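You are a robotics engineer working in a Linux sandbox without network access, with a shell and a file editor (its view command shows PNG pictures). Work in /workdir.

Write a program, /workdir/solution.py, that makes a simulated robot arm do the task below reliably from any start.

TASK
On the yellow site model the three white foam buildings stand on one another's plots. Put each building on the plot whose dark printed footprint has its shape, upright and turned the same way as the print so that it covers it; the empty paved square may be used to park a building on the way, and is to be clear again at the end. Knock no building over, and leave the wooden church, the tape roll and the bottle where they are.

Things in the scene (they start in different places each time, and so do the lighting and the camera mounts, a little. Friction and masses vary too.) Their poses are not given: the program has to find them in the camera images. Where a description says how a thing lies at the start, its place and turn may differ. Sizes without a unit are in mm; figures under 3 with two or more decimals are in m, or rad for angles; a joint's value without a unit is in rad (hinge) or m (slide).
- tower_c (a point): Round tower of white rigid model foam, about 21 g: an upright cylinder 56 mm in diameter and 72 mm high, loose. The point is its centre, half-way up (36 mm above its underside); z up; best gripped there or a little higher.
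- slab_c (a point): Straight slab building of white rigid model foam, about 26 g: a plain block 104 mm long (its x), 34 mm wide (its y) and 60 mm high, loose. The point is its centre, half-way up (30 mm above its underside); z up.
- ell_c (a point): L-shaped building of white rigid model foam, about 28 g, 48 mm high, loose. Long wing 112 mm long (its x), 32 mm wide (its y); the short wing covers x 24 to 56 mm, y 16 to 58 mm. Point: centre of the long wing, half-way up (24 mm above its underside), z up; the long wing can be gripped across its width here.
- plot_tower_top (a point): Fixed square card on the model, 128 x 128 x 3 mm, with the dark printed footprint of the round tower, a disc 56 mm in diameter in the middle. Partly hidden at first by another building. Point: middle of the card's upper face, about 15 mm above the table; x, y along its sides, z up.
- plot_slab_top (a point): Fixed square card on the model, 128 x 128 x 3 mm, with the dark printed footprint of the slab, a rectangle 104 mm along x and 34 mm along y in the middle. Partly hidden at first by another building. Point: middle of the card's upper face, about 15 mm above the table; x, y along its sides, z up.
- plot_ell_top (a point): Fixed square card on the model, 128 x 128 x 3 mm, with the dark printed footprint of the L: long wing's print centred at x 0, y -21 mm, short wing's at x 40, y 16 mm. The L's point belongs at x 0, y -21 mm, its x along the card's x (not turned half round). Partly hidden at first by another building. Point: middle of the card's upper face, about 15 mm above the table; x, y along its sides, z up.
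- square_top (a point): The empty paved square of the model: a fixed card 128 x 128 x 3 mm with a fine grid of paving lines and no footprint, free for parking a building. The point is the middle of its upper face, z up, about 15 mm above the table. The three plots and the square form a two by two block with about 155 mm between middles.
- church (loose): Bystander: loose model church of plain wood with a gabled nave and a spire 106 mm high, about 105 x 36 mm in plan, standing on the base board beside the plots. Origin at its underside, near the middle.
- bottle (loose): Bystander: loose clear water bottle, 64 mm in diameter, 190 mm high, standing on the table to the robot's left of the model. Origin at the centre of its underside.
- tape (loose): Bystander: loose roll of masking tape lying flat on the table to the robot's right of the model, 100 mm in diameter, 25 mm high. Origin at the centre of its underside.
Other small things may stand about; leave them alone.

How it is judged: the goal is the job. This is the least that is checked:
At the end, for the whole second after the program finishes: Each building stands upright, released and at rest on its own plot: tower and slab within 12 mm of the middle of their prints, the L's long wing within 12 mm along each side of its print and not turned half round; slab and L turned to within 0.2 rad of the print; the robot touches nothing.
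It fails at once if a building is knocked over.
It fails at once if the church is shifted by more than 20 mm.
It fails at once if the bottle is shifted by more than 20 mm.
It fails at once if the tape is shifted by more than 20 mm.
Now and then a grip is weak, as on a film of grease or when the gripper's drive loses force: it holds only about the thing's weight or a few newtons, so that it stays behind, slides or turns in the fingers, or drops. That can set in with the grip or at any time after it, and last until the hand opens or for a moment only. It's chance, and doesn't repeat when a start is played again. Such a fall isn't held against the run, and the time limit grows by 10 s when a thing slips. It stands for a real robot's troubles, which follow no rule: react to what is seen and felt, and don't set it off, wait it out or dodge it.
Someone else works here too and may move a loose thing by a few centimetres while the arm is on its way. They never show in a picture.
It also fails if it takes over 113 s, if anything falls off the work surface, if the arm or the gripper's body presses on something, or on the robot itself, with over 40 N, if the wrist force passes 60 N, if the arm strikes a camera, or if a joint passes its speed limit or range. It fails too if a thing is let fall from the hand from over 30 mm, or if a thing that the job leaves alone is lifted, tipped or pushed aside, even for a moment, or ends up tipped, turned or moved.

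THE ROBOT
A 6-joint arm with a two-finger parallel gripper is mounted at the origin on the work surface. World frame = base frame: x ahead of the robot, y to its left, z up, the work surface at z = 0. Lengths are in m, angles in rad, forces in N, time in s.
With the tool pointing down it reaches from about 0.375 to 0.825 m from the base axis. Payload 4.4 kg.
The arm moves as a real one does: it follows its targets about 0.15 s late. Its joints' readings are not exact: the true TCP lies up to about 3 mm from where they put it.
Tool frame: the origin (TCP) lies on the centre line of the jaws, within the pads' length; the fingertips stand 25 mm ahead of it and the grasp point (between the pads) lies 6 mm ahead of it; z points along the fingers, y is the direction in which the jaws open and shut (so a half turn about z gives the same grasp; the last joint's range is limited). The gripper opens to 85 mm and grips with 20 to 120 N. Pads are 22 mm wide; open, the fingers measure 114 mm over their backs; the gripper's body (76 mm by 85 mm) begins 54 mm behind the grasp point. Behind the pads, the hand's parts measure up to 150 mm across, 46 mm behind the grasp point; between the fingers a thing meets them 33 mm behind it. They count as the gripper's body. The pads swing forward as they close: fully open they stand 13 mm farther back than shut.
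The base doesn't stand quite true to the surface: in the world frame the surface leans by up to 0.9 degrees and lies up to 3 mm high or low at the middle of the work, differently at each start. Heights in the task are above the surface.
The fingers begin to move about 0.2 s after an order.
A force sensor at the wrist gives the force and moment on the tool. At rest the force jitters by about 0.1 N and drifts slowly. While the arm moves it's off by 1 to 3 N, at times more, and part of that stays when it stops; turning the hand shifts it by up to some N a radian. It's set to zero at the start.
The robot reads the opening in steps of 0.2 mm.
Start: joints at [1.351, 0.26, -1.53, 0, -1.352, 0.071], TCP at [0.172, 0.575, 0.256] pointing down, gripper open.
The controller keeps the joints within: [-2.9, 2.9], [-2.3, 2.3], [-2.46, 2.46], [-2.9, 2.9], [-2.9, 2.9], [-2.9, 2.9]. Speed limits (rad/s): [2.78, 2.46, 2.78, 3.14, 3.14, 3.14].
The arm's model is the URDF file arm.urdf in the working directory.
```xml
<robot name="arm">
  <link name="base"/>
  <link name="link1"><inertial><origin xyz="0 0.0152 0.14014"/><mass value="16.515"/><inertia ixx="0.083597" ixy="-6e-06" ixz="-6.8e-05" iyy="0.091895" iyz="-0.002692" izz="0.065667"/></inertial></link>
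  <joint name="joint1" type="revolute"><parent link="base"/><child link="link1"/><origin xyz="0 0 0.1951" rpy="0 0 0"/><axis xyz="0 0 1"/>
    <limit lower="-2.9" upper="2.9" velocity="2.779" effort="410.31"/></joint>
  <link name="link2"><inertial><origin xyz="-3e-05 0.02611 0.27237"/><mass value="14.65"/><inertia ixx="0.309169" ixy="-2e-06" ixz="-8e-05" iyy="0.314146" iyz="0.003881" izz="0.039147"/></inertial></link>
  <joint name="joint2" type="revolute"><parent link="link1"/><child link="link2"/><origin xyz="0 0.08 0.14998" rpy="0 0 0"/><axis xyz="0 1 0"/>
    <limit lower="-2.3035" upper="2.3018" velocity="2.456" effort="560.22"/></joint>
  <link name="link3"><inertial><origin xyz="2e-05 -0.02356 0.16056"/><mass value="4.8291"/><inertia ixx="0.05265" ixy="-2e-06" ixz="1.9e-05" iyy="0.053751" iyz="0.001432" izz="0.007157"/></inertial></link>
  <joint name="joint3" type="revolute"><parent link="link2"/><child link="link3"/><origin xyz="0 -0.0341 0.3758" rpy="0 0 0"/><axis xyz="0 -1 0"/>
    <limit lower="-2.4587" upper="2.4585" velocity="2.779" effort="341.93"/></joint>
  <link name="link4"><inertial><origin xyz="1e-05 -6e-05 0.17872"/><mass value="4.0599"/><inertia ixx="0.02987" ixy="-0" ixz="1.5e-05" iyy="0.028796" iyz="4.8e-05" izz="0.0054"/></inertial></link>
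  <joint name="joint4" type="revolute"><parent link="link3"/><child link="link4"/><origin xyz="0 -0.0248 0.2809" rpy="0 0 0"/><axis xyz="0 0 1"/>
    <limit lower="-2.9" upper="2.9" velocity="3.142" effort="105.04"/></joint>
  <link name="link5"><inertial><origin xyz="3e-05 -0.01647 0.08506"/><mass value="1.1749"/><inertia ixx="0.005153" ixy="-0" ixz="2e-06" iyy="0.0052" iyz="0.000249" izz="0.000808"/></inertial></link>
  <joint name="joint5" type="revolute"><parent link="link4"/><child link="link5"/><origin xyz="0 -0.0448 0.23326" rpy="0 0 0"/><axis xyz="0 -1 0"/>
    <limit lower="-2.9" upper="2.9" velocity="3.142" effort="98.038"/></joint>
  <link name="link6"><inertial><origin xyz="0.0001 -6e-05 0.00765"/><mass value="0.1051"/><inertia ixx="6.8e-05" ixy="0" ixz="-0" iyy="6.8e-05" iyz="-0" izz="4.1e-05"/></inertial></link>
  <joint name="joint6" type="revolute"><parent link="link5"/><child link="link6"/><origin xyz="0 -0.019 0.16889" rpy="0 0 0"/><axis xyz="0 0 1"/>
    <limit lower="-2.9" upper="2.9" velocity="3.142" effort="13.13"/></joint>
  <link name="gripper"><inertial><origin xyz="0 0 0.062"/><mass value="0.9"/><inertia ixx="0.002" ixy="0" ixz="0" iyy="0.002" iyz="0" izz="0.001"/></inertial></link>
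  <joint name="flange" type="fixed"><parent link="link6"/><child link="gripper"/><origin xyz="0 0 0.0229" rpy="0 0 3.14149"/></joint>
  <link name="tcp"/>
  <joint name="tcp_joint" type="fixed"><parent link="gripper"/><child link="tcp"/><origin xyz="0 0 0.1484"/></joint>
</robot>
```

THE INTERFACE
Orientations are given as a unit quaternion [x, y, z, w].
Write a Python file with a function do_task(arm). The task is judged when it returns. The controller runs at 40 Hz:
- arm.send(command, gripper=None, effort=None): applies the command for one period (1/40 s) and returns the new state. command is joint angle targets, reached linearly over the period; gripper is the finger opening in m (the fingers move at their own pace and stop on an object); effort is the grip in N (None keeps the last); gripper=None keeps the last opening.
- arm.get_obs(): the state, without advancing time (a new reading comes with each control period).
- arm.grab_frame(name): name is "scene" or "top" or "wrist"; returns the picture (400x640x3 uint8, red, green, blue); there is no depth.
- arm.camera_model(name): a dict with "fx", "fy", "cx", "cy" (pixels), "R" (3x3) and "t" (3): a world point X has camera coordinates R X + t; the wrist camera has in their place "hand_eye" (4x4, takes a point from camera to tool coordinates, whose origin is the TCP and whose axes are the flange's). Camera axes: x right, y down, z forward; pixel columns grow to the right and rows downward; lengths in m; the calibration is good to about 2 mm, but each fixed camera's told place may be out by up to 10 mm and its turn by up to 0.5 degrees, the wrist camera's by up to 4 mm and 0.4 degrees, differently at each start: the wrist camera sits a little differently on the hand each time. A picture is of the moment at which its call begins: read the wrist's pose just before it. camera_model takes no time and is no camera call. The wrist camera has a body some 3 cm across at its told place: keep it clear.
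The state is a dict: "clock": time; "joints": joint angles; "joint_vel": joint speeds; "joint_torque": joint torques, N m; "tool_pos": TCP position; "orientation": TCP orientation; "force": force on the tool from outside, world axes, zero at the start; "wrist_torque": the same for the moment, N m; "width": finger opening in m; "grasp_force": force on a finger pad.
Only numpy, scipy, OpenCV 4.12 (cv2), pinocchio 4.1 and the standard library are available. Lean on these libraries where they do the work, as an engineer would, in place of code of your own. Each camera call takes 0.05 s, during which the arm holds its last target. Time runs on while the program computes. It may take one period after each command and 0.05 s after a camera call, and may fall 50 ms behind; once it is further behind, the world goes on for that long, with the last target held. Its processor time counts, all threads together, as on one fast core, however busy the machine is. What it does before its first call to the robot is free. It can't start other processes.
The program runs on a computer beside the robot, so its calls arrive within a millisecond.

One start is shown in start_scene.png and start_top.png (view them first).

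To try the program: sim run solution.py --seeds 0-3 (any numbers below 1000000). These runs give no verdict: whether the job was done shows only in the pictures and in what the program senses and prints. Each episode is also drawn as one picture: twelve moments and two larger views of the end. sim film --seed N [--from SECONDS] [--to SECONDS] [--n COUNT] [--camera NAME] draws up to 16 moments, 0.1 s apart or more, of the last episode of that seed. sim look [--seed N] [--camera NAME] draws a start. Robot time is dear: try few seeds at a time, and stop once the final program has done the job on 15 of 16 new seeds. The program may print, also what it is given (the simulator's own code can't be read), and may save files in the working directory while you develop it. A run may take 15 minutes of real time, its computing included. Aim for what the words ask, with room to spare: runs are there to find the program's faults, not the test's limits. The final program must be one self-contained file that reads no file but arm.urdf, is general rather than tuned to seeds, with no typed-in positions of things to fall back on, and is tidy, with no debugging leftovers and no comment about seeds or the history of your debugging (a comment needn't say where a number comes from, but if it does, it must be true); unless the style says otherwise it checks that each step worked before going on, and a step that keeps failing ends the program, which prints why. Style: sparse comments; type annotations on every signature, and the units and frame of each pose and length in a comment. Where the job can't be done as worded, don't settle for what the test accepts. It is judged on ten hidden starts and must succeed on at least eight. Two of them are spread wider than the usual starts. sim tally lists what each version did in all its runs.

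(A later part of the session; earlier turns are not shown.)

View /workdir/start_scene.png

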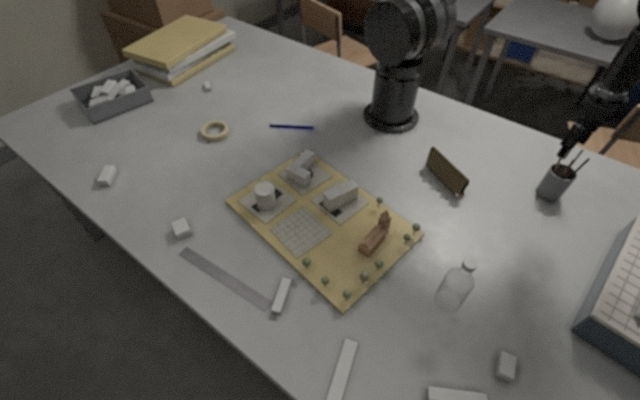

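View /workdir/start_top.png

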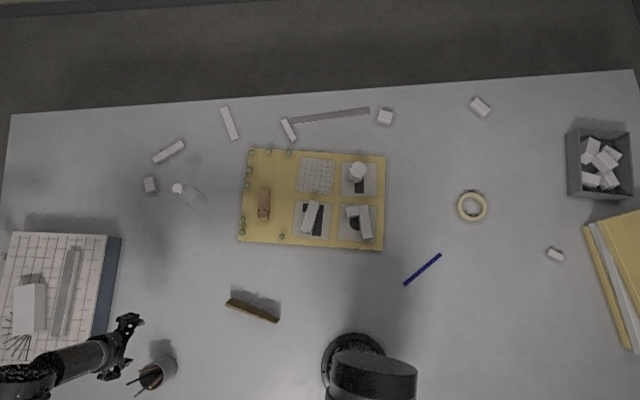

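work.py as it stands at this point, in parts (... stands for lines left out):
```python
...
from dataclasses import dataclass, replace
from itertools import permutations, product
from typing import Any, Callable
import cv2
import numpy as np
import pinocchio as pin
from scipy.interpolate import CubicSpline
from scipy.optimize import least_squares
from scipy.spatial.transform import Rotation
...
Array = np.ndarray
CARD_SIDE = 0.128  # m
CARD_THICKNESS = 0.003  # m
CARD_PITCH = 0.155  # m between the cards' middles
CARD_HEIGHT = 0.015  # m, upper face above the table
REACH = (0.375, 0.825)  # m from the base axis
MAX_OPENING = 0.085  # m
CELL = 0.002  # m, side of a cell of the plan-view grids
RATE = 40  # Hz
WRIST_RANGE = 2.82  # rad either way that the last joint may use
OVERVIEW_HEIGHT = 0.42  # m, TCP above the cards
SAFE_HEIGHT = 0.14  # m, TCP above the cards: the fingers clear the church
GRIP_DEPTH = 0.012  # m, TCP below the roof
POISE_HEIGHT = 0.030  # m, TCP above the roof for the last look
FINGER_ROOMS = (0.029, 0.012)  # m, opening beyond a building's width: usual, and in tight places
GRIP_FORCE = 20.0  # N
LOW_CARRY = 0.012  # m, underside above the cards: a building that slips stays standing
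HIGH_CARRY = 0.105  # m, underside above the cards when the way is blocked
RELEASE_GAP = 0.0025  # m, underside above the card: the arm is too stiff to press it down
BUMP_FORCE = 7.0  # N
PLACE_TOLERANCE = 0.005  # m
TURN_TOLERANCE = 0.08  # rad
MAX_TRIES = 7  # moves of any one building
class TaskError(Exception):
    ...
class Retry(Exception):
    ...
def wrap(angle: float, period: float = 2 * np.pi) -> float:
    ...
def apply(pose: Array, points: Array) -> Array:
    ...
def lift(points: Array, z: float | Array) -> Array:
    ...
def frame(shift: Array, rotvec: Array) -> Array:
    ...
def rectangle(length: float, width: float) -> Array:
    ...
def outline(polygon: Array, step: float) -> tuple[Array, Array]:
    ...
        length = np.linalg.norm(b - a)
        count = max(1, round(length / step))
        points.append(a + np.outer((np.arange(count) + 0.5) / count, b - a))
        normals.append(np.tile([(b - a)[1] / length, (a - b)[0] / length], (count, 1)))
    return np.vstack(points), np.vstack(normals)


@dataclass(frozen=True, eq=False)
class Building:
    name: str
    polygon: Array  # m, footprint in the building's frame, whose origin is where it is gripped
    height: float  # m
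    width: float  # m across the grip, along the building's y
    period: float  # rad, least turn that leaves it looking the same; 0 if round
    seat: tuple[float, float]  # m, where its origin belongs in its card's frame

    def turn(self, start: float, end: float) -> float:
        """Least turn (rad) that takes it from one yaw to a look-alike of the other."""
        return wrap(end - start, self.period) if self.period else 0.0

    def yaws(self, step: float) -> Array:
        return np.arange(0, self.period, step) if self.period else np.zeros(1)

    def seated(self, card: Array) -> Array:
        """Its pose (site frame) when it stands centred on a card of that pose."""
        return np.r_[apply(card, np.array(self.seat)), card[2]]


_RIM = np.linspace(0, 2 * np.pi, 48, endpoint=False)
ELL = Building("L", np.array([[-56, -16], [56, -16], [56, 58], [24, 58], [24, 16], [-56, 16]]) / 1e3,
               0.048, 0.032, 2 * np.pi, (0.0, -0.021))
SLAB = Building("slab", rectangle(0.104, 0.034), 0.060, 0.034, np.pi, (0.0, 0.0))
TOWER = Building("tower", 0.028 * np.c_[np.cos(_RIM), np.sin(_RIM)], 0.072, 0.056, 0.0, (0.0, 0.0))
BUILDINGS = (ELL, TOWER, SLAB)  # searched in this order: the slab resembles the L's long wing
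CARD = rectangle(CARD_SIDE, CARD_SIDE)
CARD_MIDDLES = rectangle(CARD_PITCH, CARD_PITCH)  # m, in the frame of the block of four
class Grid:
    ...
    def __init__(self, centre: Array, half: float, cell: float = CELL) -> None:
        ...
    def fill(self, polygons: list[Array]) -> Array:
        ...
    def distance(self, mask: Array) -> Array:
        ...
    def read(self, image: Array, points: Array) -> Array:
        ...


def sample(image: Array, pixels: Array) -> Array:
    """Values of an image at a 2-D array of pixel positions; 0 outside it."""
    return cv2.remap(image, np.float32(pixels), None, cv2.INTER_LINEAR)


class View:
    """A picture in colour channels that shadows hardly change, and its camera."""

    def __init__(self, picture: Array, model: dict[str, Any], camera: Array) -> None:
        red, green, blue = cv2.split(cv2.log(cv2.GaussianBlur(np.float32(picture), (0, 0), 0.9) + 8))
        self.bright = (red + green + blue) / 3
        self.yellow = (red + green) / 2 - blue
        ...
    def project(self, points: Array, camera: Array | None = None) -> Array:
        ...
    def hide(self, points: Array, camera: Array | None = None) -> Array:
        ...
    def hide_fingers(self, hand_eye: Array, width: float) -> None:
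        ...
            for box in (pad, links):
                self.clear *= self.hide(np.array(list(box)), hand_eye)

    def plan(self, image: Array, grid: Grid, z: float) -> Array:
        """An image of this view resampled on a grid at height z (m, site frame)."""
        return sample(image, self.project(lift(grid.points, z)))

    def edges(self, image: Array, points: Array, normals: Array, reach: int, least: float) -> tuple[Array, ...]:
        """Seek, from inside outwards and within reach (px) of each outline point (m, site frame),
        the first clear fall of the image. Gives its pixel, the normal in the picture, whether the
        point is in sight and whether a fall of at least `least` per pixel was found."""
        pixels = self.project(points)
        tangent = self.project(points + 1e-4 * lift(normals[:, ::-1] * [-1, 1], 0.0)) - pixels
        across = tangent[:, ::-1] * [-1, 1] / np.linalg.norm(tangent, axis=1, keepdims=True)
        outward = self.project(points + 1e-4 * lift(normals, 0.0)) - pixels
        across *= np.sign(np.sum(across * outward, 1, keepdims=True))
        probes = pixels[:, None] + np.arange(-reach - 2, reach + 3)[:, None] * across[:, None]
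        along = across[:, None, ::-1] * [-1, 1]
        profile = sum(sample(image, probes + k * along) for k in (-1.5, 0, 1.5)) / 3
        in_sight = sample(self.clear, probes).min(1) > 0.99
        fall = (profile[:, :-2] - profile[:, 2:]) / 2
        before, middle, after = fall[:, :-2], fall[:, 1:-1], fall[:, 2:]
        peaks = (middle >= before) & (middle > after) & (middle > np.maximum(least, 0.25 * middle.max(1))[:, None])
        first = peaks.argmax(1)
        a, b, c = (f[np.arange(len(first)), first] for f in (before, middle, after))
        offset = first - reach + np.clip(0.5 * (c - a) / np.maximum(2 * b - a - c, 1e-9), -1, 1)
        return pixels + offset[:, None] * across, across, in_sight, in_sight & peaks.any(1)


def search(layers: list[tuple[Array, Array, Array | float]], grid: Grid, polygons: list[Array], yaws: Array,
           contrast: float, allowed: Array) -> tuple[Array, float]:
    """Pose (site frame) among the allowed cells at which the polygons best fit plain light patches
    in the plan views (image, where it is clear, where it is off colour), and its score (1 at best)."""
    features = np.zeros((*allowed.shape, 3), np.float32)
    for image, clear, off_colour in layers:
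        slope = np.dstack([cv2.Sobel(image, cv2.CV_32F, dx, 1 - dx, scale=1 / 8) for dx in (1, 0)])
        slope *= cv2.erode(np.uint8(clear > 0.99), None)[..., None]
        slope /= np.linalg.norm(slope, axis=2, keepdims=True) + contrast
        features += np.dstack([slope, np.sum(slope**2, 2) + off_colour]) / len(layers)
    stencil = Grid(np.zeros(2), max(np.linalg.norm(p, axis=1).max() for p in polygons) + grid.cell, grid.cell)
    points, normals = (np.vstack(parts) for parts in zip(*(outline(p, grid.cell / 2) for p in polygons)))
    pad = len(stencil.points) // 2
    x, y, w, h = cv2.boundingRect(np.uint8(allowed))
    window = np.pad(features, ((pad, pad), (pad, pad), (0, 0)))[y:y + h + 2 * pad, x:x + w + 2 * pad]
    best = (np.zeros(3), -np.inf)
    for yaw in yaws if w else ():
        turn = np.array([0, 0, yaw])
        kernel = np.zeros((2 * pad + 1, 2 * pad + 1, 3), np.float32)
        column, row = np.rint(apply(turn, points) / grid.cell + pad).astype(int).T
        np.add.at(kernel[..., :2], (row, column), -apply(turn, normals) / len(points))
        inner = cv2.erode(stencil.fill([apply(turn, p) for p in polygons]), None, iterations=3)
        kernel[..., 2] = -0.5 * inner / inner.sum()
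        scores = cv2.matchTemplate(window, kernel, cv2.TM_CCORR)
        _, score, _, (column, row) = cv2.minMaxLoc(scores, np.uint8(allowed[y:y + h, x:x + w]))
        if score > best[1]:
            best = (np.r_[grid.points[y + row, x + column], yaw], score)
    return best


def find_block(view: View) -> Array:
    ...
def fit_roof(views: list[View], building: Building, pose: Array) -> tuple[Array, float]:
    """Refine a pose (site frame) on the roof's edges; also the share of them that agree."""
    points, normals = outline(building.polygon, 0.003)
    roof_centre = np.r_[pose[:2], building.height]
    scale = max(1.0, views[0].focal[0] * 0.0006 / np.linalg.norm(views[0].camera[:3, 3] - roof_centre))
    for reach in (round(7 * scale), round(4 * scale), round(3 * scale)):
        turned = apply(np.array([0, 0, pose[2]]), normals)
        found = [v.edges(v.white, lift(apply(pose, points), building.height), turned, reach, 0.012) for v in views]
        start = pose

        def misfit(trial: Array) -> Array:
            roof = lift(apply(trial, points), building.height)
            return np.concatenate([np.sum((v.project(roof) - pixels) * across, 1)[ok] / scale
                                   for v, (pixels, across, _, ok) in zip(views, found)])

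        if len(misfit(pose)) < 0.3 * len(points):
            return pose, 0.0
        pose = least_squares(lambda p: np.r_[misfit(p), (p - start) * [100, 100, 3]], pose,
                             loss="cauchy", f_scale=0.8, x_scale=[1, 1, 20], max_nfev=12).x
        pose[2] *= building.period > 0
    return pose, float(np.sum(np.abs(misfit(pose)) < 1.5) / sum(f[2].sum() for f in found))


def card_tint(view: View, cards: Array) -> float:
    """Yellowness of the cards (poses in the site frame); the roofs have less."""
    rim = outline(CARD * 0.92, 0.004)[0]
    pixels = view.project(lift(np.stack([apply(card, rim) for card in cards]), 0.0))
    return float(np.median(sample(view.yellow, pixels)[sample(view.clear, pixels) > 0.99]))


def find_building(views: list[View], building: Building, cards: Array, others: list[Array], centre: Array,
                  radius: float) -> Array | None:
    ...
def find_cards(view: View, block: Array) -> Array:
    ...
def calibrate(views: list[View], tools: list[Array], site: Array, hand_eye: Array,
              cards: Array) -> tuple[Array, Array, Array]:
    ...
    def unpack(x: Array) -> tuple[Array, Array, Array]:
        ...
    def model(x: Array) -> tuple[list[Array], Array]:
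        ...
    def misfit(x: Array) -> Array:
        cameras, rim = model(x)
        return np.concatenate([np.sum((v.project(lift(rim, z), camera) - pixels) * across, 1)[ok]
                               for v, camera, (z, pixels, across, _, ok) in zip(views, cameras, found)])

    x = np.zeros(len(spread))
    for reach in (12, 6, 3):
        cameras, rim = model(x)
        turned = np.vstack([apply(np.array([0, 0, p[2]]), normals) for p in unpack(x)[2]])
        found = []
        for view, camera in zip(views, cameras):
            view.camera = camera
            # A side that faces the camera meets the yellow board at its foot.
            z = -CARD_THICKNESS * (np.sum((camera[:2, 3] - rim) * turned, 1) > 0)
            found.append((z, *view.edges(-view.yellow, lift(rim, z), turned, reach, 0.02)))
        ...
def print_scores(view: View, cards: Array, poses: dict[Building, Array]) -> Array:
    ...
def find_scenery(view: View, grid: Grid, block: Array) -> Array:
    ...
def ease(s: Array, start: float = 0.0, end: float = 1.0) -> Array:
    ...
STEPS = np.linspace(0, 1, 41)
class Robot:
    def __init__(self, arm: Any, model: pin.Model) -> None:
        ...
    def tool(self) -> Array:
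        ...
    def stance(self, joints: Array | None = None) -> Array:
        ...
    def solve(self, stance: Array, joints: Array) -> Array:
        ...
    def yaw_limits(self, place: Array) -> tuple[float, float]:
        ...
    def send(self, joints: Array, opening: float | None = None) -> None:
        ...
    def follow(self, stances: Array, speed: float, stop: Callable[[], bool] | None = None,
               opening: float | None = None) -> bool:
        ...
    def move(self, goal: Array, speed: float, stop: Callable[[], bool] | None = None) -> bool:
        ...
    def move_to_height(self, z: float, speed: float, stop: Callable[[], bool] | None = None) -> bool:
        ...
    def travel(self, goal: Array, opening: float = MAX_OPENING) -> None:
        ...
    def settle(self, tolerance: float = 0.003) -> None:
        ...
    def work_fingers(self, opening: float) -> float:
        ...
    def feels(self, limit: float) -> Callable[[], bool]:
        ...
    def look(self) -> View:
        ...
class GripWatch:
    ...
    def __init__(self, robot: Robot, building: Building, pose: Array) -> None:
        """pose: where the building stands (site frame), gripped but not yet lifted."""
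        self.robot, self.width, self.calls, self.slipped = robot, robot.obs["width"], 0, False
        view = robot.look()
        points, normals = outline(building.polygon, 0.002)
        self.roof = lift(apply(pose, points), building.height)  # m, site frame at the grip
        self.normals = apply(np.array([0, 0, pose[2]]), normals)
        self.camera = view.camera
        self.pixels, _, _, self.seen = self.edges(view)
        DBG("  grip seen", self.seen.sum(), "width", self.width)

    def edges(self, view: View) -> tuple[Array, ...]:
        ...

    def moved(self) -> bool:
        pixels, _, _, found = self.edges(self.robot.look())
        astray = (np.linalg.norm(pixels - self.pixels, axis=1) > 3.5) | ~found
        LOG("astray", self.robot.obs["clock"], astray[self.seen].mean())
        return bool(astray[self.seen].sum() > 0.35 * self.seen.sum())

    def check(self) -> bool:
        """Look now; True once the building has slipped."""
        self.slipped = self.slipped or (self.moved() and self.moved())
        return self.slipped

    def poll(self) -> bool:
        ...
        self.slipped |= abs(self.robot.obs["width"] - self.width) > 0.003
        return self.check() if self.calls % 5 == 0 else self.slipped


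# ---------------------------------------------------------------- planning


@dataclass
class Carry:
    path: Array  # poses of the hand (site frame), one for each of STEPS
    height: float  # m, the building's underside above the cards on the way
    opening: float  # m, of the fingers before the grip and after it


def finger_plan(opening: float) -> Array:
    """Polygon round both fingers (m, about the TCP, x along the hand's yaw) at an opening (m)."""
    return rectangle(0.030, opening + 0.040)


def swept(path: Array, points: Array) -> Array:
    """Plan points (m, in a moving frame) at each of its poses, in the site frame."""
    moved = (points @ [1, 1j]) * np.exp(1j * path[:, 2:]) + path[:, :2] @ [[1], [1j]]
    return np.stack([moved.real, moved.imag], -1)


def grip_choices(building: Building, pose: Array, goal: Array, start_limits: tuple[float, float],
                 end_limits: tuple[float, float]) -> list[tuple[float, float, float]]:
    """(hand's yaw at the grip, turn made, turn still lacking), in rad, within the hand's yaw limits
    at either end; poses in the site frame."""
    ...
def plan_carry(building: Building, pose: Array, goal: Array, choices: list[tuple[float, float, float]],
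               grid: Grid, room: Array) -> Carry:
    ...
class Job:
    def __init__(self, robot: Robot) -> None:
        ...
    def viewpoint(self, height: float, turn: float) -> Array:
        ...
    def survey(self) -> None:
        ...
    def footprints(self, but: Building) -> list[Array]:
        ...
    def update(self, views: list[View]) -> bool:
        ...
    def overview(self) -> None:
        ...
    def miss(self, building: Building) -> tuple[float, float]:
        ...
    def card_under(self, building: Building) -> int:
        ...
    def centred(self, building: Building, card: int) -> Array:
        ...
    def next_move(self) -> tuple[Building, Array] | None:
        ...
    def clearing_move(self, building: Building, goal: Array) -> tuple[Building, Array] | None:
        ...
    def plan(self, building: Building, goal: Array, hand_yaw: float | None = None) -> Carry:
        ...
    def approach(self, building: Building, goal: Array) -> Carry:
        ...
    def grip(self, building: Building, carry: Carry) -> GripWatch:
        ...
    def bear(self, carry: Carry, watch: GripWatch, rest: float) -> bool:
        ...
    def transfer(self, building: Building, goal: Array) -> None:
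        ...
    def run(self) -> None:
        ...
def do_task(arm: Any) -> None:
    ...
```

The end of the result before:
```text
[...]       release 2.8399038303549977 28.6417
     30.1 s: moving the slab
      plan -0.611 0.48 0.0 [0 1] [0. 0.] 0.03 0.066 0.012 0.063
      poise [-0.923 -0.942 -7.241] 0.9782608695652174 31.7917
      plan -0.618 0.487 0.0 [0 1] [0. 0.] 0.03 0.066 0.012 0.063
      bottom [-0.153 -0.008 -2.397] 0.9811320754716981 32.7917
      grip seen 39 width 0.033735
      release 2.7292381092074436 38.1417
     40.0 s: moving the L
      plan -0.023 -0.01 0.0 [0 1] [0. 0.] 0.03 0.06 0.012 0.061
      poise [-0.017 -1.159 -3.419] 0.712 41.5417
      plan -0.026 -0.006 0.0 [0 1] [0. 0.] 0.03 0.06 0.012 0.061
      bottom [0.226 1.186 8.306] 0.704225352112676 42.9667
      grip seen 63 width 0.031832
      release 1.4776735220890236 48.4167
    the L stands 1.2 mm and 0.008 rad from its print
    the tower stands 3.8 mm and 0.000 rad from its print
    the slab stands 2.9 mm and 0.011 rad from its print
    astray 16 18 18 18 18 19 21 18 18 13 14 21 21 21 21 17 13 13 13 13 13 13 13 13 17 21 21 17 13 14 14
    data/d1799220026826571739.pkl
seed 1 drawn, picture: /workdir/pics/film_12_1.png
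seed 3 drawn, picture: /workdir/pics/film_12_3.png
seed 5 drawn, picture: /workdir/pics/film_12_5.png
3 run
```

```bash
cd /workdir; cat > lib.py <<'E'
import pickle,glob,cv2,numpy as np
import work
from work import *
work.DBG=lambda *a:None
M0=pickle.load(open(sorted(glob.glob('data/r*'))[0],'rb'))[2]['model']
def toolf(o): return frame(o['tool_pos'],Rotation.from_quat(o['orientation']).as_rotvec())
def load(f):
    r=pickle.load(open(f,'rb'));r['frames']=[(n,o,cv2.imdecode(b,1) if b.ndim<3 else b) for n,o,b in r['frames']];return r
E
cat > t5.py <<'E'
from lib import *
A=load('data/d1799220042873702973.pkl')['frames'];B=load('data/d1799220037024490192.pkl')['frames'];C=load('data/d1799220026826571739.pkl')['frames']
def at(F,t): return min(F,key=lambda x:abs(x[1]['clock']-t))[2]
f=[at(A,22.7),at(A,25.3),at(A,31.9),at(A,34),at(A,49.63),at(A,51.05),at(B,35),at(B,35.7),at(C,19.1),at(C,17.4)]
rows=[]
for im in f:
    v=View(im,M0,np.eye(4))
    rows.append(np.hstack([im[100:,80:480,::-1],cv2.cvtColor(np.uint8(np.clip((v.white-1.8)*300,0,255))[100:,80:480],8)]))
cv2.imwrite('m.png',np.vstack([np.hstack(rows[i:i+2]) for i in range(0,10,2)]))
E
python3 t5.py
```

View /workdir/m.png

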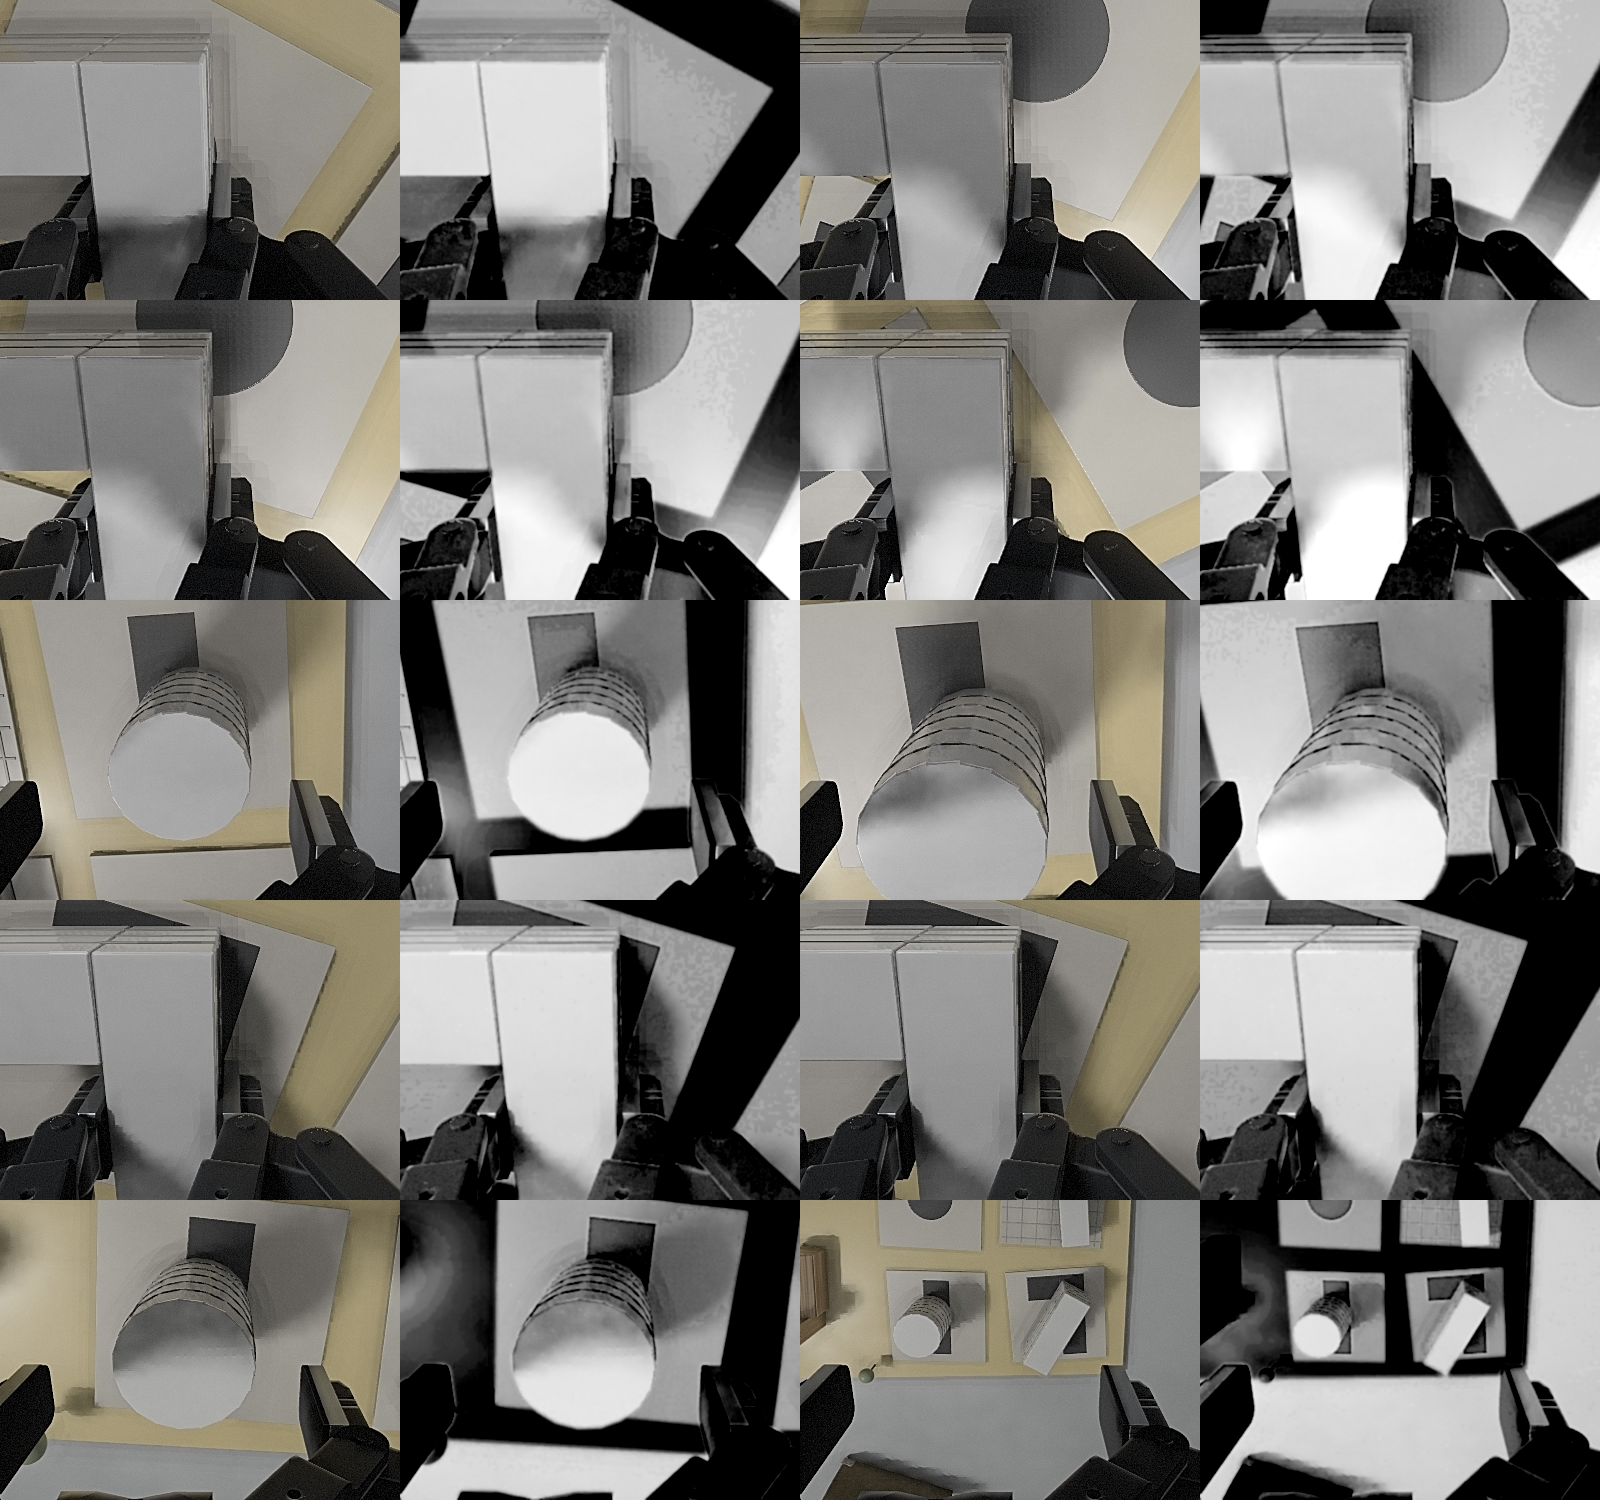

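```bash
cd /workdir; cat > t6.py <<'E'
from lib import *
A=load('data/d1799220042873702973.pkl')['frames'];B=load('data/d1799220037024490192.pkl')['frames'];C=load('data/d1799220026826571739.pkl')['frames']
def at(F,t): return min(F,key=lambda x:abs(x[1]['clock']-t))[2]
f=[at(A,22.7),at(A,25.3),at(A,31.9),at(A,34),at(A,49.63),at(A,51.05),at(B,35),at(B,35.7),at(C,19.1),at(C,27)]
np.set_printoptions(linewidth=250)
rows=[]
for k,im in enumerate(f):
    v=View(im,M0,np.eye(4))
    if k in(0,1,3,6,7):
        print(k,'y',(v.yellow[172:146:-1,220:224].mean(1)*1e3).round().astype(int));print('  b',(v.bright[172:146:-1,220:224].mean(1)*1e2).round().astype(int))
        print(k,'sy',(v.yellow[200:204,275:302].mean(0)*1e3).round().astype(int));print('  sb',(v.bright[200:204,275:302].mean(0)*1e2).round().astype(int))
    rows.append(np.hstack([im[100:,80:480,::-1],cv2.cvtColor(np.uint8(np.clip(v.yellow*2000+80,0,255))[100:,80:480],8)]))
cv2.imwrite('m.png',np.vstack([np.hstack(rows[i:i+2]) for i in range(0,10,2)]))
E
python3 t6.py
```

View /workdir/m.png

```text
0 y [ 0  0  0  0  0  0  0  0  3 10 17 29 38 37 37 39 41 42 42 43 42 39 37 40 42 42]
  b [511 511 511 511 511 512 512 513 511 508 505 494 488 488 488 488 488 488 488 484 478 479 487 491 491 491]
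0 sy [ 0  0  0  0  0  0  1  4  8 11 14 19 25 28 29 32 35 37 40 42 44 46 46 46 46 47 48]
  sb [511 511 511 511 512 514 514 516 520 520 518 509 497 498 497 491 487 487 491 496 497 496 495 495 495 494 492]
1 y [ 0  0  0  0  0  0  0  0  0  3  9 15 21 31 36 37 40 41 40 45 69 66 46 42 42 42]
  b [488 489 490 491 492 494 497 498 492 486 490 487 484 484 484 485 486 487 485 464 418 434 477 489 488 488]
1 sy [ 0  0  0  0  0  3 10 20 32 41 45 47 50 50 52 57 57 52 44 40 41 43 43 43 42 40 37]
  sb [494 494 494 495 494 491 490 495 501 500 497 492 485 476 460 441 435 443 465 480 482 480 479 477 475 475 474]
3 y [  0   0   0   0   0   0   0   0   0   0   0   0   0   3  12  22  35  53  72  86  94  98  95  89  98 142]
  b [498 497 498 498 498 498 498 497 496 495 495 494 493 486 478 487 497 492 487 488 488 488 490 490 477 440]
3 sy [  0   0   0   0  -1  -1   5  18  30  45  63  77  84  76  76  90 114 142 166 193 218 233 238 240 243 249 257]
  sb [497 497 497 498 497 491 487 497 511 507 495 483 476 476 463 445 441 447 461 469 469 467 466 465 462 459 455]
6 y [ 0  0  0  0  0  0  0  0  1  1  1  1  0  0  0  0  0  3  7 12 18 24 27 28 28 28]
  b [510 510 510 510 510 510 510 510 510 509 510 510 511 511 511 512 512 515 517 518 517 512 509 508 508 510]
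6 sy [ 0  0  0  0  0  0  0  0  0  0  0  0  0  0  0  0  3  9 19 28 32 37 55 84 68 39 35]
  sb [508 508 508 508 508 508 508 508 508 508 508 509 509 509 509 510 507 495 487 489 492 480 440 386 376 392 379]
7 y [ 0  0  0  0  0  0  0  0  0  0  0  0  0  0  0  0  0  2  6  8  9 10 15 23 27 27]
  b [511 511 510 510 510 511 511 511 511 511 511 511 511 511 511 512 512 512 513 516 518 520 518 512 510 510]
7 sy [ 0  0  0  0  0  0  0  0  0  0  0  0  0  1  0  0  0  0  3  8 11 16 23 37 45 26 12]
  sb [509 509 509 509 509 509 509 509 509 510 509 509 509 509 509 510 511 507 495 487 485 467 434 383 354 384 397]
```

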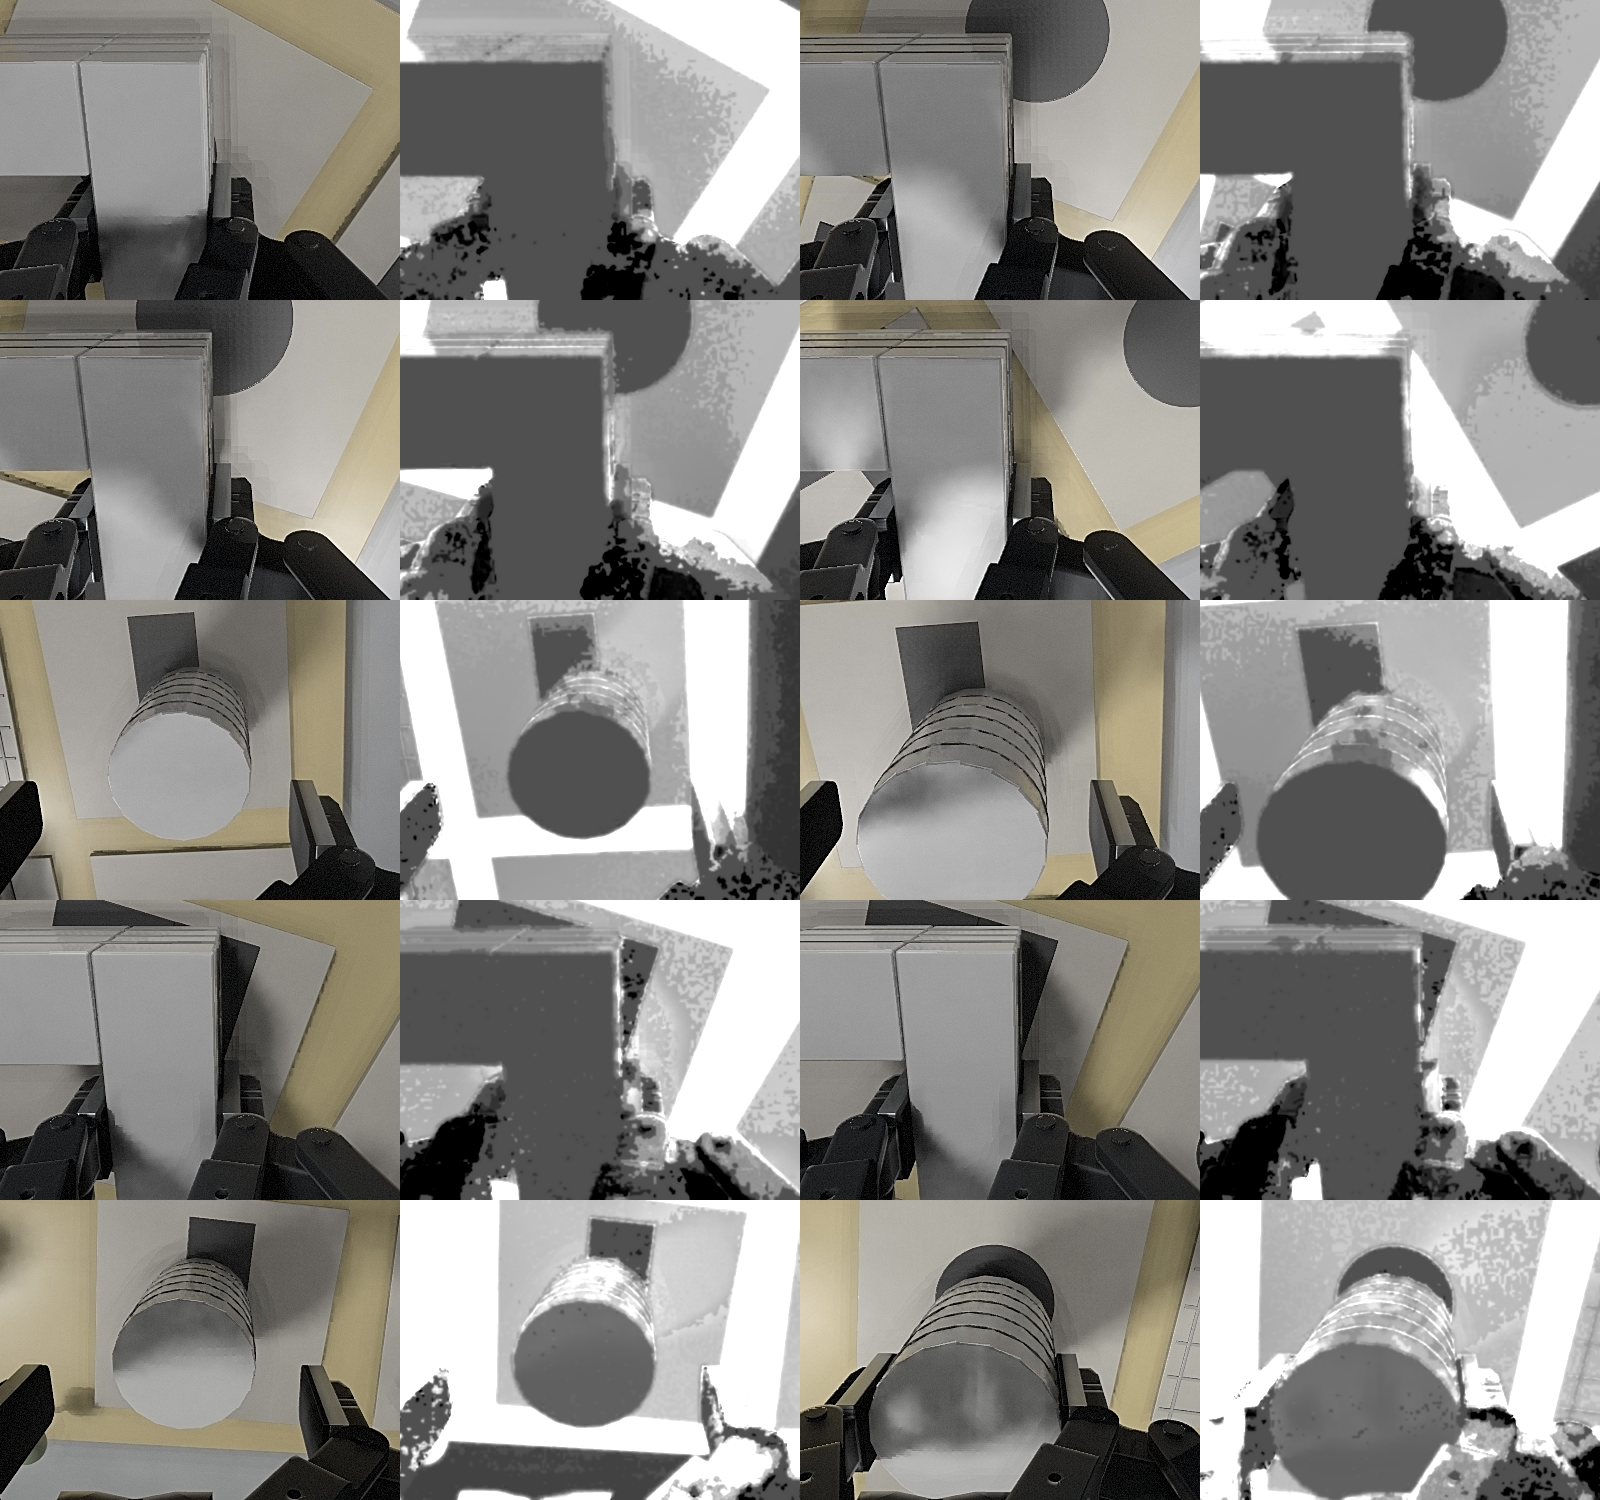

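```bash
cd /workdir; python3 - <<'E'
s=open('work.py').read()
def rep(a,b):
    global s
    assert s.count(a)==1,(s.count(a),a); s=s.replace(a,b)
def between(a,b,new):
    global s
    i=s.index(a);j=s.index(b,i);s=s[:i]+new+s[j:]
between("    def edges(self, image","def search(",'''    def profiles(self, points: Array, normals: Array, reach: int) -> tuple[Edges, Array, Array]:
        """Outline points (m, site frame) as predicted in the picture, and the yellowness and
        brightness across each, from reach + 2 px inside it to as far outside."""
        pixels = self.project(points)
        along = self.project(points + 1e-4 * lift(normals[:, ::-1] * [-1, 1], 0.0)) - pixels
        along /= np.linalg.norm(along, axis=1, keepdims=True)
        across = along[:, ::-1] * [1, -1] * -1
        probes = pixels[:, None] + np.arange(-reach - 2, reach + 3)[:, None] * across[:, None]
        yellow, bright = (sum(sample(image, probes + k * along[:, None]) for k in (-2, 0, 2)) / 3
                          for image in (self.yellow, self.bright))
        in_sight = sample(self.clear, probes).min(1) > 0.99
        return Edges(pixels, across, in_sight, in_sight), yellow, bright

    def card_edges(self, points: Array, normals: Array, reach: int) -> Edges:
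        """Where the yellow board sets in, within reach (px) of outline points (m, site frame)."""
        edges, yellow, _ = self.profiles(points, normals, reach)
        rise = (yellow[:, 2:] - yellow[:, :-2]) / 2
        peak = rise[:, 1:-1].argmax(1)
        a, b, c = (rise[np.arange(len(peak)), peak + k] for k in range(3))
        offset = peak - reach + np.clip(0.5 * (c - a) / np.maximum(2 * b - a - c, 1e-9), -1, 1)
        return edges.shifted(offset, (b > 0.02) & (b >= np.maximum(a, c)))

    def roof_edges(self, building: Building, pose: Array, reach: int) -> Edges:
        """Where the roof's plain colour ends, at a warmer wall or ground or at a dark print, within
        reach (px) of the outline of a building at a pose (site frame)."""
        points, normals = outline(building.polygon, 0.0025)
        inner = self.project(lift(apply(pose, points - 0.01 * normals), building.height))[None]
        colours = sample(self.yellow, inner)[sample(self.clear, inner) > 0.99]
        edges, yellow, bright = self.profiles(lift(apply(pose, points), building.height),
                                              apply(pose * [0, 0, 1], normals), reach)
        warmth = yellow - (np.median(colours) if len(colours) else 0.0)
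        rows, last = np.arange(len(points)), warmth.shape[1] - 1
        onset = (warmth > 0.016).argmax(1)
        level = np.maximum(0.016, 0.4 * warmth[rows, np.minimum(onset + 3, last)])
        change = warmth / level[:, None]
        change[:, 1:-1] = np.maximum(change[:, 1:-1], (bright[:, :-2] - bright[:, 2:]) / 0.22)
        first = (change > 1).argmax(1)
        before, after = change[rows, np.maximum(first - 1, 0)], change[rows, first]
        offset = first - reach - 2 - np.clip((after - 1) / np.maximum(after - before, 1e-6), 0, 1)
        return edges.shifted(offset, first > 0)


''')
rep("along[:, ::-1] * [1, -1] * -1","along[:, ::-1] * [-1, 1]")
rep("class View:",'''@dataclass
class Edges:
    """Points of an outline in a picture."""
    pixels: Array
    across: Array  # outward normals
    in_sight: Array
    found: Array

    def shifted(self, offset: Array, found: Array) -> "Edges":
        return Edges(self.pixels + offset[:, None] * self.across, self.across, self.in_sight, self.in_sight & found)

    def misfit(self, pixels: Array) -> Array:
        """How far (px) the given pixels lie outside the edges that were found."""
        return np.sum((pixels - self.pixels) * self.across, 1)[self.found]


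class View:''')
between("    points, normals = outline(building.polygon, 0.003)\n","def card_tint",'''    points = outline(building.polygon, 0.0025)[0]
    distance = np.linalg.norm(views[0].camera[:3, 3] - np.r_[pose[:2], building.height])
    scale = max(1.0, views[0].focal[0] * 0.0008 / distance)  # px, the scatter to be expected

    def misfit(trial: Array) -> Array:
        roof = lift(apply(trial, points), building.height)
        return np.concatenate([edges.misfit(v.project(roof)) for v, edges in zip(views, found)]) / scale

    for reach in (6, 4, 3):
        found, start = [v.roof_edges(building, pose, round(reach * scale)) for v in views], pose
        if len(misfit(pose)) < 0.2 * len(points):
            return pose, 0.0
        pose = least_squares(lambda p: np.r_[misfit(p), (p - start) * [100, 100, 3]], pose,
                             loss="cauchy", x_scale=[1, 1, 20], max_nfev=12).x
        pose[2] *= building.period > 0
    return pose, float(np.sum(np.abs(misfit(pose)) < 2) / sum(edges.in_sight.sum() for edges in found))


''')
rep('''np.sum((v.project(lift(rim, z), camera) - pixels) * across, 1)[ok]
                               for v, camera, (z, pixels, across, _, ok) in zip''','''edges.misfit(v.project(lift(rim, z), camera))
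                               for v, camera, (z, edges) in zip''')
rep("*view.edges(-view.yellow, lift(rim, z), turned, reach, 0.02)","view.card_edges(lift(rim, z), turned, reach)")
between("        self.robot, self.width, self.calls","    def check(self)",'''        self.robot, self.building, self.pose = robot, building, pose
        self.width, self.calls, self.slipped = robot.obs["width"], 0, False
        view = robot.look()
        self.camera = view.camera  # a firmly held building keeps its place in the picture
        self.reference = view.roof_edges(building, pose, 14)
        DBG("  grip seen", self.reference.found.sum(), "width", self.width)

    def moved(self) -> bool:
        view = self.robot.look()
        view.camera = self.camera
        edges = view.roof_edges(self.building, self.pose, 14)
        astray = (np.linalg.norm(edges.pixels - self.reference.pixels, axis=1) > 4) | ~edges.found
        LOG("astray", self.robot.obs["clock"], astray[self.reference.found].mean())
        return bool(astray[self.reference.found].sum() > 0.4 * self.reference.found.sum())

''')
open('work.py','w').write(s)
E
cat > t7.py <<'E'
from lib import *
import sys
np.set_printoptions(precision=1,suppress=True,linewidth=250)
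def replay(f):
    print('=====',f)
    fr=load(f)['frames'];he=M0['hand_eye'];m=pickle.load(open(sorted(glob.glob('data/r*'))[0],'rb'))[0]['model']
    tools=[toolf(x[1]) for x in fr[1:4]];T=tools[2]@he;ray=T[:3,:3]@[-.09,-.09,1];c=T[:3,3]-ray*(T[2,3]-.015)/ray[2]
    site=frame(c,[0,0,0]);a=np.arctan2(tools[2][1,0],tools[2][0,0])
    vs=[View(x[2],M0,np.linalg.inv(site)@t@he) for x,t in zip(fr[1:4],tools)]
    for v in vs:v.hide_fingers(he,.085)
    site,he,cards=calibrate(vs,tools,site,he,find_cards(vs[2],np.array([0,0,a])))
    ref=None;P={};line=[]
    for n,o,im in fr[3:]:
        tool=np.linalg.inv(site)@toolf(o);v=View(im,M0,tool@he);v.hide_fingers(he,o['width'])
        if o['grasp_force']>0 or (ref is not None and tool[2,3]<.085):
            if ref is None: cam=v.camera;ref=v.roof_edges(B,P[B],14);line=[f'   {B.name} n={ref.found.sum()}/{ref.in_sight.sum()}']
            v.camera=cam;e=v.roof_edges(B,P[B],14);line.append(int(100*((np.linalg.norm(e.pixels-ref.pixels,axis=1)>4)|~e.found)[ref.found].mean()));continue
        if ref is not None:print(*line)
        ref=None
        if tool[2,3]>.3:
            P={};out=[]
            for b in BUILDINGS:
                P[b]=find_building([v],b,cards,[apply(p,x.polygon) for x,p in P.items()],np.zeros(2),.2);out.append(round(fit_roof([v],b,P[b])[1],2))
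            print(round(o['clock'],1),'over',out)
        else:
            B=min(P,key=lambda b:np.linalg.norm(P[b][:2]-tool[:2,3]));p,s=fit_roof([v],B,P[B]);print('   ',B.name,(p-P[B])*1e3,round(s,2),'| shifted:',[round(fit_roof([v],B,p+d)[1],2) for d in ([.02,0,0],[0,.02,0],[-.02,0,0],[0,-.02,0])]);P[B]=p
    if ref is not None:print(*line)
for f in sys.argv[1:]:replay(f)
E
OPENBLAS_NUM_THREADS=1 python3 t7.py data/d*.pkl
```

```text
===== data/d1799219747826825159.pkl
6.9 over [0.88, 1.0, 0.86]
    slab [0.8 0.7 7.2] 0.86 | shifted: [0.0, 0.0, 0.0, 0.0]
    slab [-0.2  0.1  0.9] 1.0 | shifted: [0.0, 0.0, 0.0, 0.0]
   slab n=29/30 0 0 0 0 0 0 0 0 0 0 0 0 0 0 0 0 0 0 0 0
===== data/d1799220026826571739.pkl
6.6 over [0.64, 1.0, 0.88]
    L [ 0.3 -0.7 -7. ] 0.91 | shifted: [0.46, 0.0, 0.56, 0.0]
    L [0.1 0.2 6.8] 0.88 | shifted: [0.0, 0.0, 0.39, 0.0]
   L n=45/47 0 4 4 4 4 4 0 0 2 11 11 11 0 0 0 2 2 2
17.5 over [0.8, 1.0, 0.83]
    tower [-0.5 -0.8  0. ] 1.0 | shifted: [0.0, 0.0, 0.0, 1.0]
20.6 over [0.83, 1.0, 0.83]
    tower [-0.4 -0.9  0. ] 1.0 | shifted: [0.0, 0.0, 0.0, 0.0]
    tower [0.2 0.  0. ] 1.0 | shifted: [0.0, 0.0, 0.0, 0.0]
   tower n=11/11 0 9 9 9 9 0 0 0 0 0 0 0 0 0 0 0 0 0 0
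30.1 over [0.81, 1.0, 0.84]
    slab [ 0.5 -1.7 -3.9] 0.88 | shifted: [0.0, 0.0, 0.0, 0.0]
    slab [-0.  -0.  -5.2] 0.94 | shifted: [0.0, 0.0, 0.0, 0.0]
   slab n=29/32 0 3 3 3 3 3 6 6 6 6 6 6 6 6 6 6 6 6 6
40.0 over [0.84, 1.0, 0.79]
    L [  0.9  -1.9 -16.5] 0.87 | shifted: [0.49, 0.26, 0.56, 0.0]
    L [ 0.2  0.9 13.9] 0.88 | shifted: [0.44, 0.0, 0.34, 0.0]
   L n=44/47 0 0 0 0 0 0 0 0 0 0 0 0 0 0 0 0 0 0 0 0
50.1 over [0.88, 1.0, 0.88]
===== data/d1799220037024490192.pkl
7.0 over [0.81, 1.0, 0.78]
    slab [ 0.9  0.1 -1. ] 0.96 | shifted: [0.0, 0.28, 0.0, 0.0]
    slab [ 0.   0.5 -2.2] 0.89 | shifted: [0.0, 0.0, 0.0, 0.0]
   slab n=29/30 0 0 0 0 0 0 13 31 17 0 0 0 0 0 0 0 0 0 0
17.8 over [0.83, 1.0, 0.84]
    L [-1.8 -2.8  6.9] 0.73 | shifted: [0.47, 0.0, 0.41, 0.0]
    L [  0.1   1.7 -13.8] 0.68 | shifted: [0.42, 0.0, 0.48, 0.0]
   L n=32/33 0 0 0 0 0 0 0 0 0 0 0 0 0 0 0 3 3 3 0 0 0 0 0 0 0
31.5 over [0.72, 0.98, 0.88]
    L [  0.6  -0.6 -12. ] 0.83 | shifted: [0.0, 0.0, 0.0, 0.0]
    L [-0.1  0.8  7.7] 0.82 | shifted: [0.0, 0.0, 0.0, 0.0]
   L n=44/46 0 20 22
37.6 over [0.63, 1.0, 0.86]
    L [-0.3 -0.4  0.7] 0.85 | shifted: [0.0, 0.0, 0.0, 0.0]
    L [-0.6  0.1 -5.1] 0.83 | shifted: [0.0, 0.0, 0.0, 0.0]
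   L n=42/45 0 4 7 4 2 2
45.2 over [0.71, 1.0, 0.8]
    tower [-0.4 -1.2  0. ] 1.0 | shifted: [0.0, 0.0, 0.0, 0.25]
    tower [ 0.4 -0.1  0. ] 0.97 | shifted: [0.0, 0.0, 0.0, 0.0]
   tower n=10/10 0 0 0 0 0 0 0 10 10 20 10 10 20 30 40 20 0 10 10
54.6 over [0.78, 1.0, 0.88]
    slab [-0.2 -0.4 18.4] 0.82 | shifted: [0.64, 0.0, 0.72, 0.0]
    slab [ 0.4  0.4 -3.2] 0.98 | shifted: [0.63, 0.0, 0.67, 0.0]
   slab n=29/30 0 0 0 0 0 0 0 0 0 0 0 0 0 0 0 0 0 0 0
64.2 over [0.73, 1.0, 0.78]
===== data/d1799220042873702973.pkl
6.5 over [0.86, 0.98, 0.9]
    slab [ 0.7  0.8 -4.7] 0.86 | shifted: [0.0, 0.0, 0.0, 0.0]
    slab [-0.   0.3  3.2] 1.0 | shifted: [0.0, 0.0, 0.0, 0.0]
   slab n=30/30 0 0 0 0 0 0 0 0 0 3 3 0 0 3 6 3 0 0 3
17.3 over [0.86, 0.92, 0.93]
    L [-0.7 -0.2 -8.3] 0.95 | shifted: [0.0, 0.0, 0.0, 0.0]
    L [-0.1 -0.5  0.6] 0.96 | shifted: [0.0, 0.0, 0.0, 0.0]
   L n=41/41 0 9 9 7 7 4 4 12 17 14 7 19 21
28.1 over [0.82, 1.0, 0.94]
    L [-0.5 -1.3 -5.1] 0.96 | shifted: [0.0, 0.0, 0.0, 0.0]
    L [ 0.9 -0.   7.5] 0.99 | shifted: [0.0, 0.0, 0.0, 0.0]
   L n=40/40 0 2 5 5 10 2 5 0 2 2
36.3 over [0.8, 1.0, 0.93]
    L [  0.3   0.2 -15.8] 0.97 | shifted: [0.0, 0.0, 0.0, 0.0]
    L [0.3 0.2 9.6] 1.0 | shifted: [0.0, 0.0, 0.0, 0.0]
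   L n=41/41 0 0 0 0 0 4 4 4
44.0 over [0.84, 1.0, 0.93]
    tower [ 0.6 -0.7  0. ] 1.0 | shifted: [0.0, 0.0, 0.0, 0.0]
    tower [ 0.7 -0.1  0. ] 0.83 | shifted: [0.0, 0.0, 0.0, 0.0]
48.2 over [0.9, 1.0, 0.92]
    tower [ 0.6 -0.6 -0. ] 1.0 | shifted: [0.0, 0.0, 0.0, 0.0]
    tower [ 0.6 -0.2  0. ] 0.86 | shifted: [0.0, 0.0, 0.0, 0.0]
52.6 over [0.9, 1.0, 0.92]
    tower [ 0.7 -0.6 -0. ] 1.0 | shifted: [0.0, 0.0, 0.0, 0.0]
    tower [ 0.8 -0.3  0. ] 0.8 | shifted: [0.0, 0.0, 0.0, 0.0]
   tower n=10/10 0 10 10 10 10 20 30 40 0 0 10 0 0 0 0 10 10 10 10
62.1 over [0.89, 1.0, 0.94]
    slab [ 0.4 -0.1 -1.7] 0.96 | shifted: [0.61, 0.3, 0.77, 0.0]
    slab [  0.2   0.4 -11.4] 1.0 | shifted: [0.61, 0.0, 0.0, 0.0]
   slab n=29/30 0 0 0 0 0 0 0 0 0 0 0 0 0 0 0 0 0 0 0
71.7 over [0.89, 1.0, 0.92]
```

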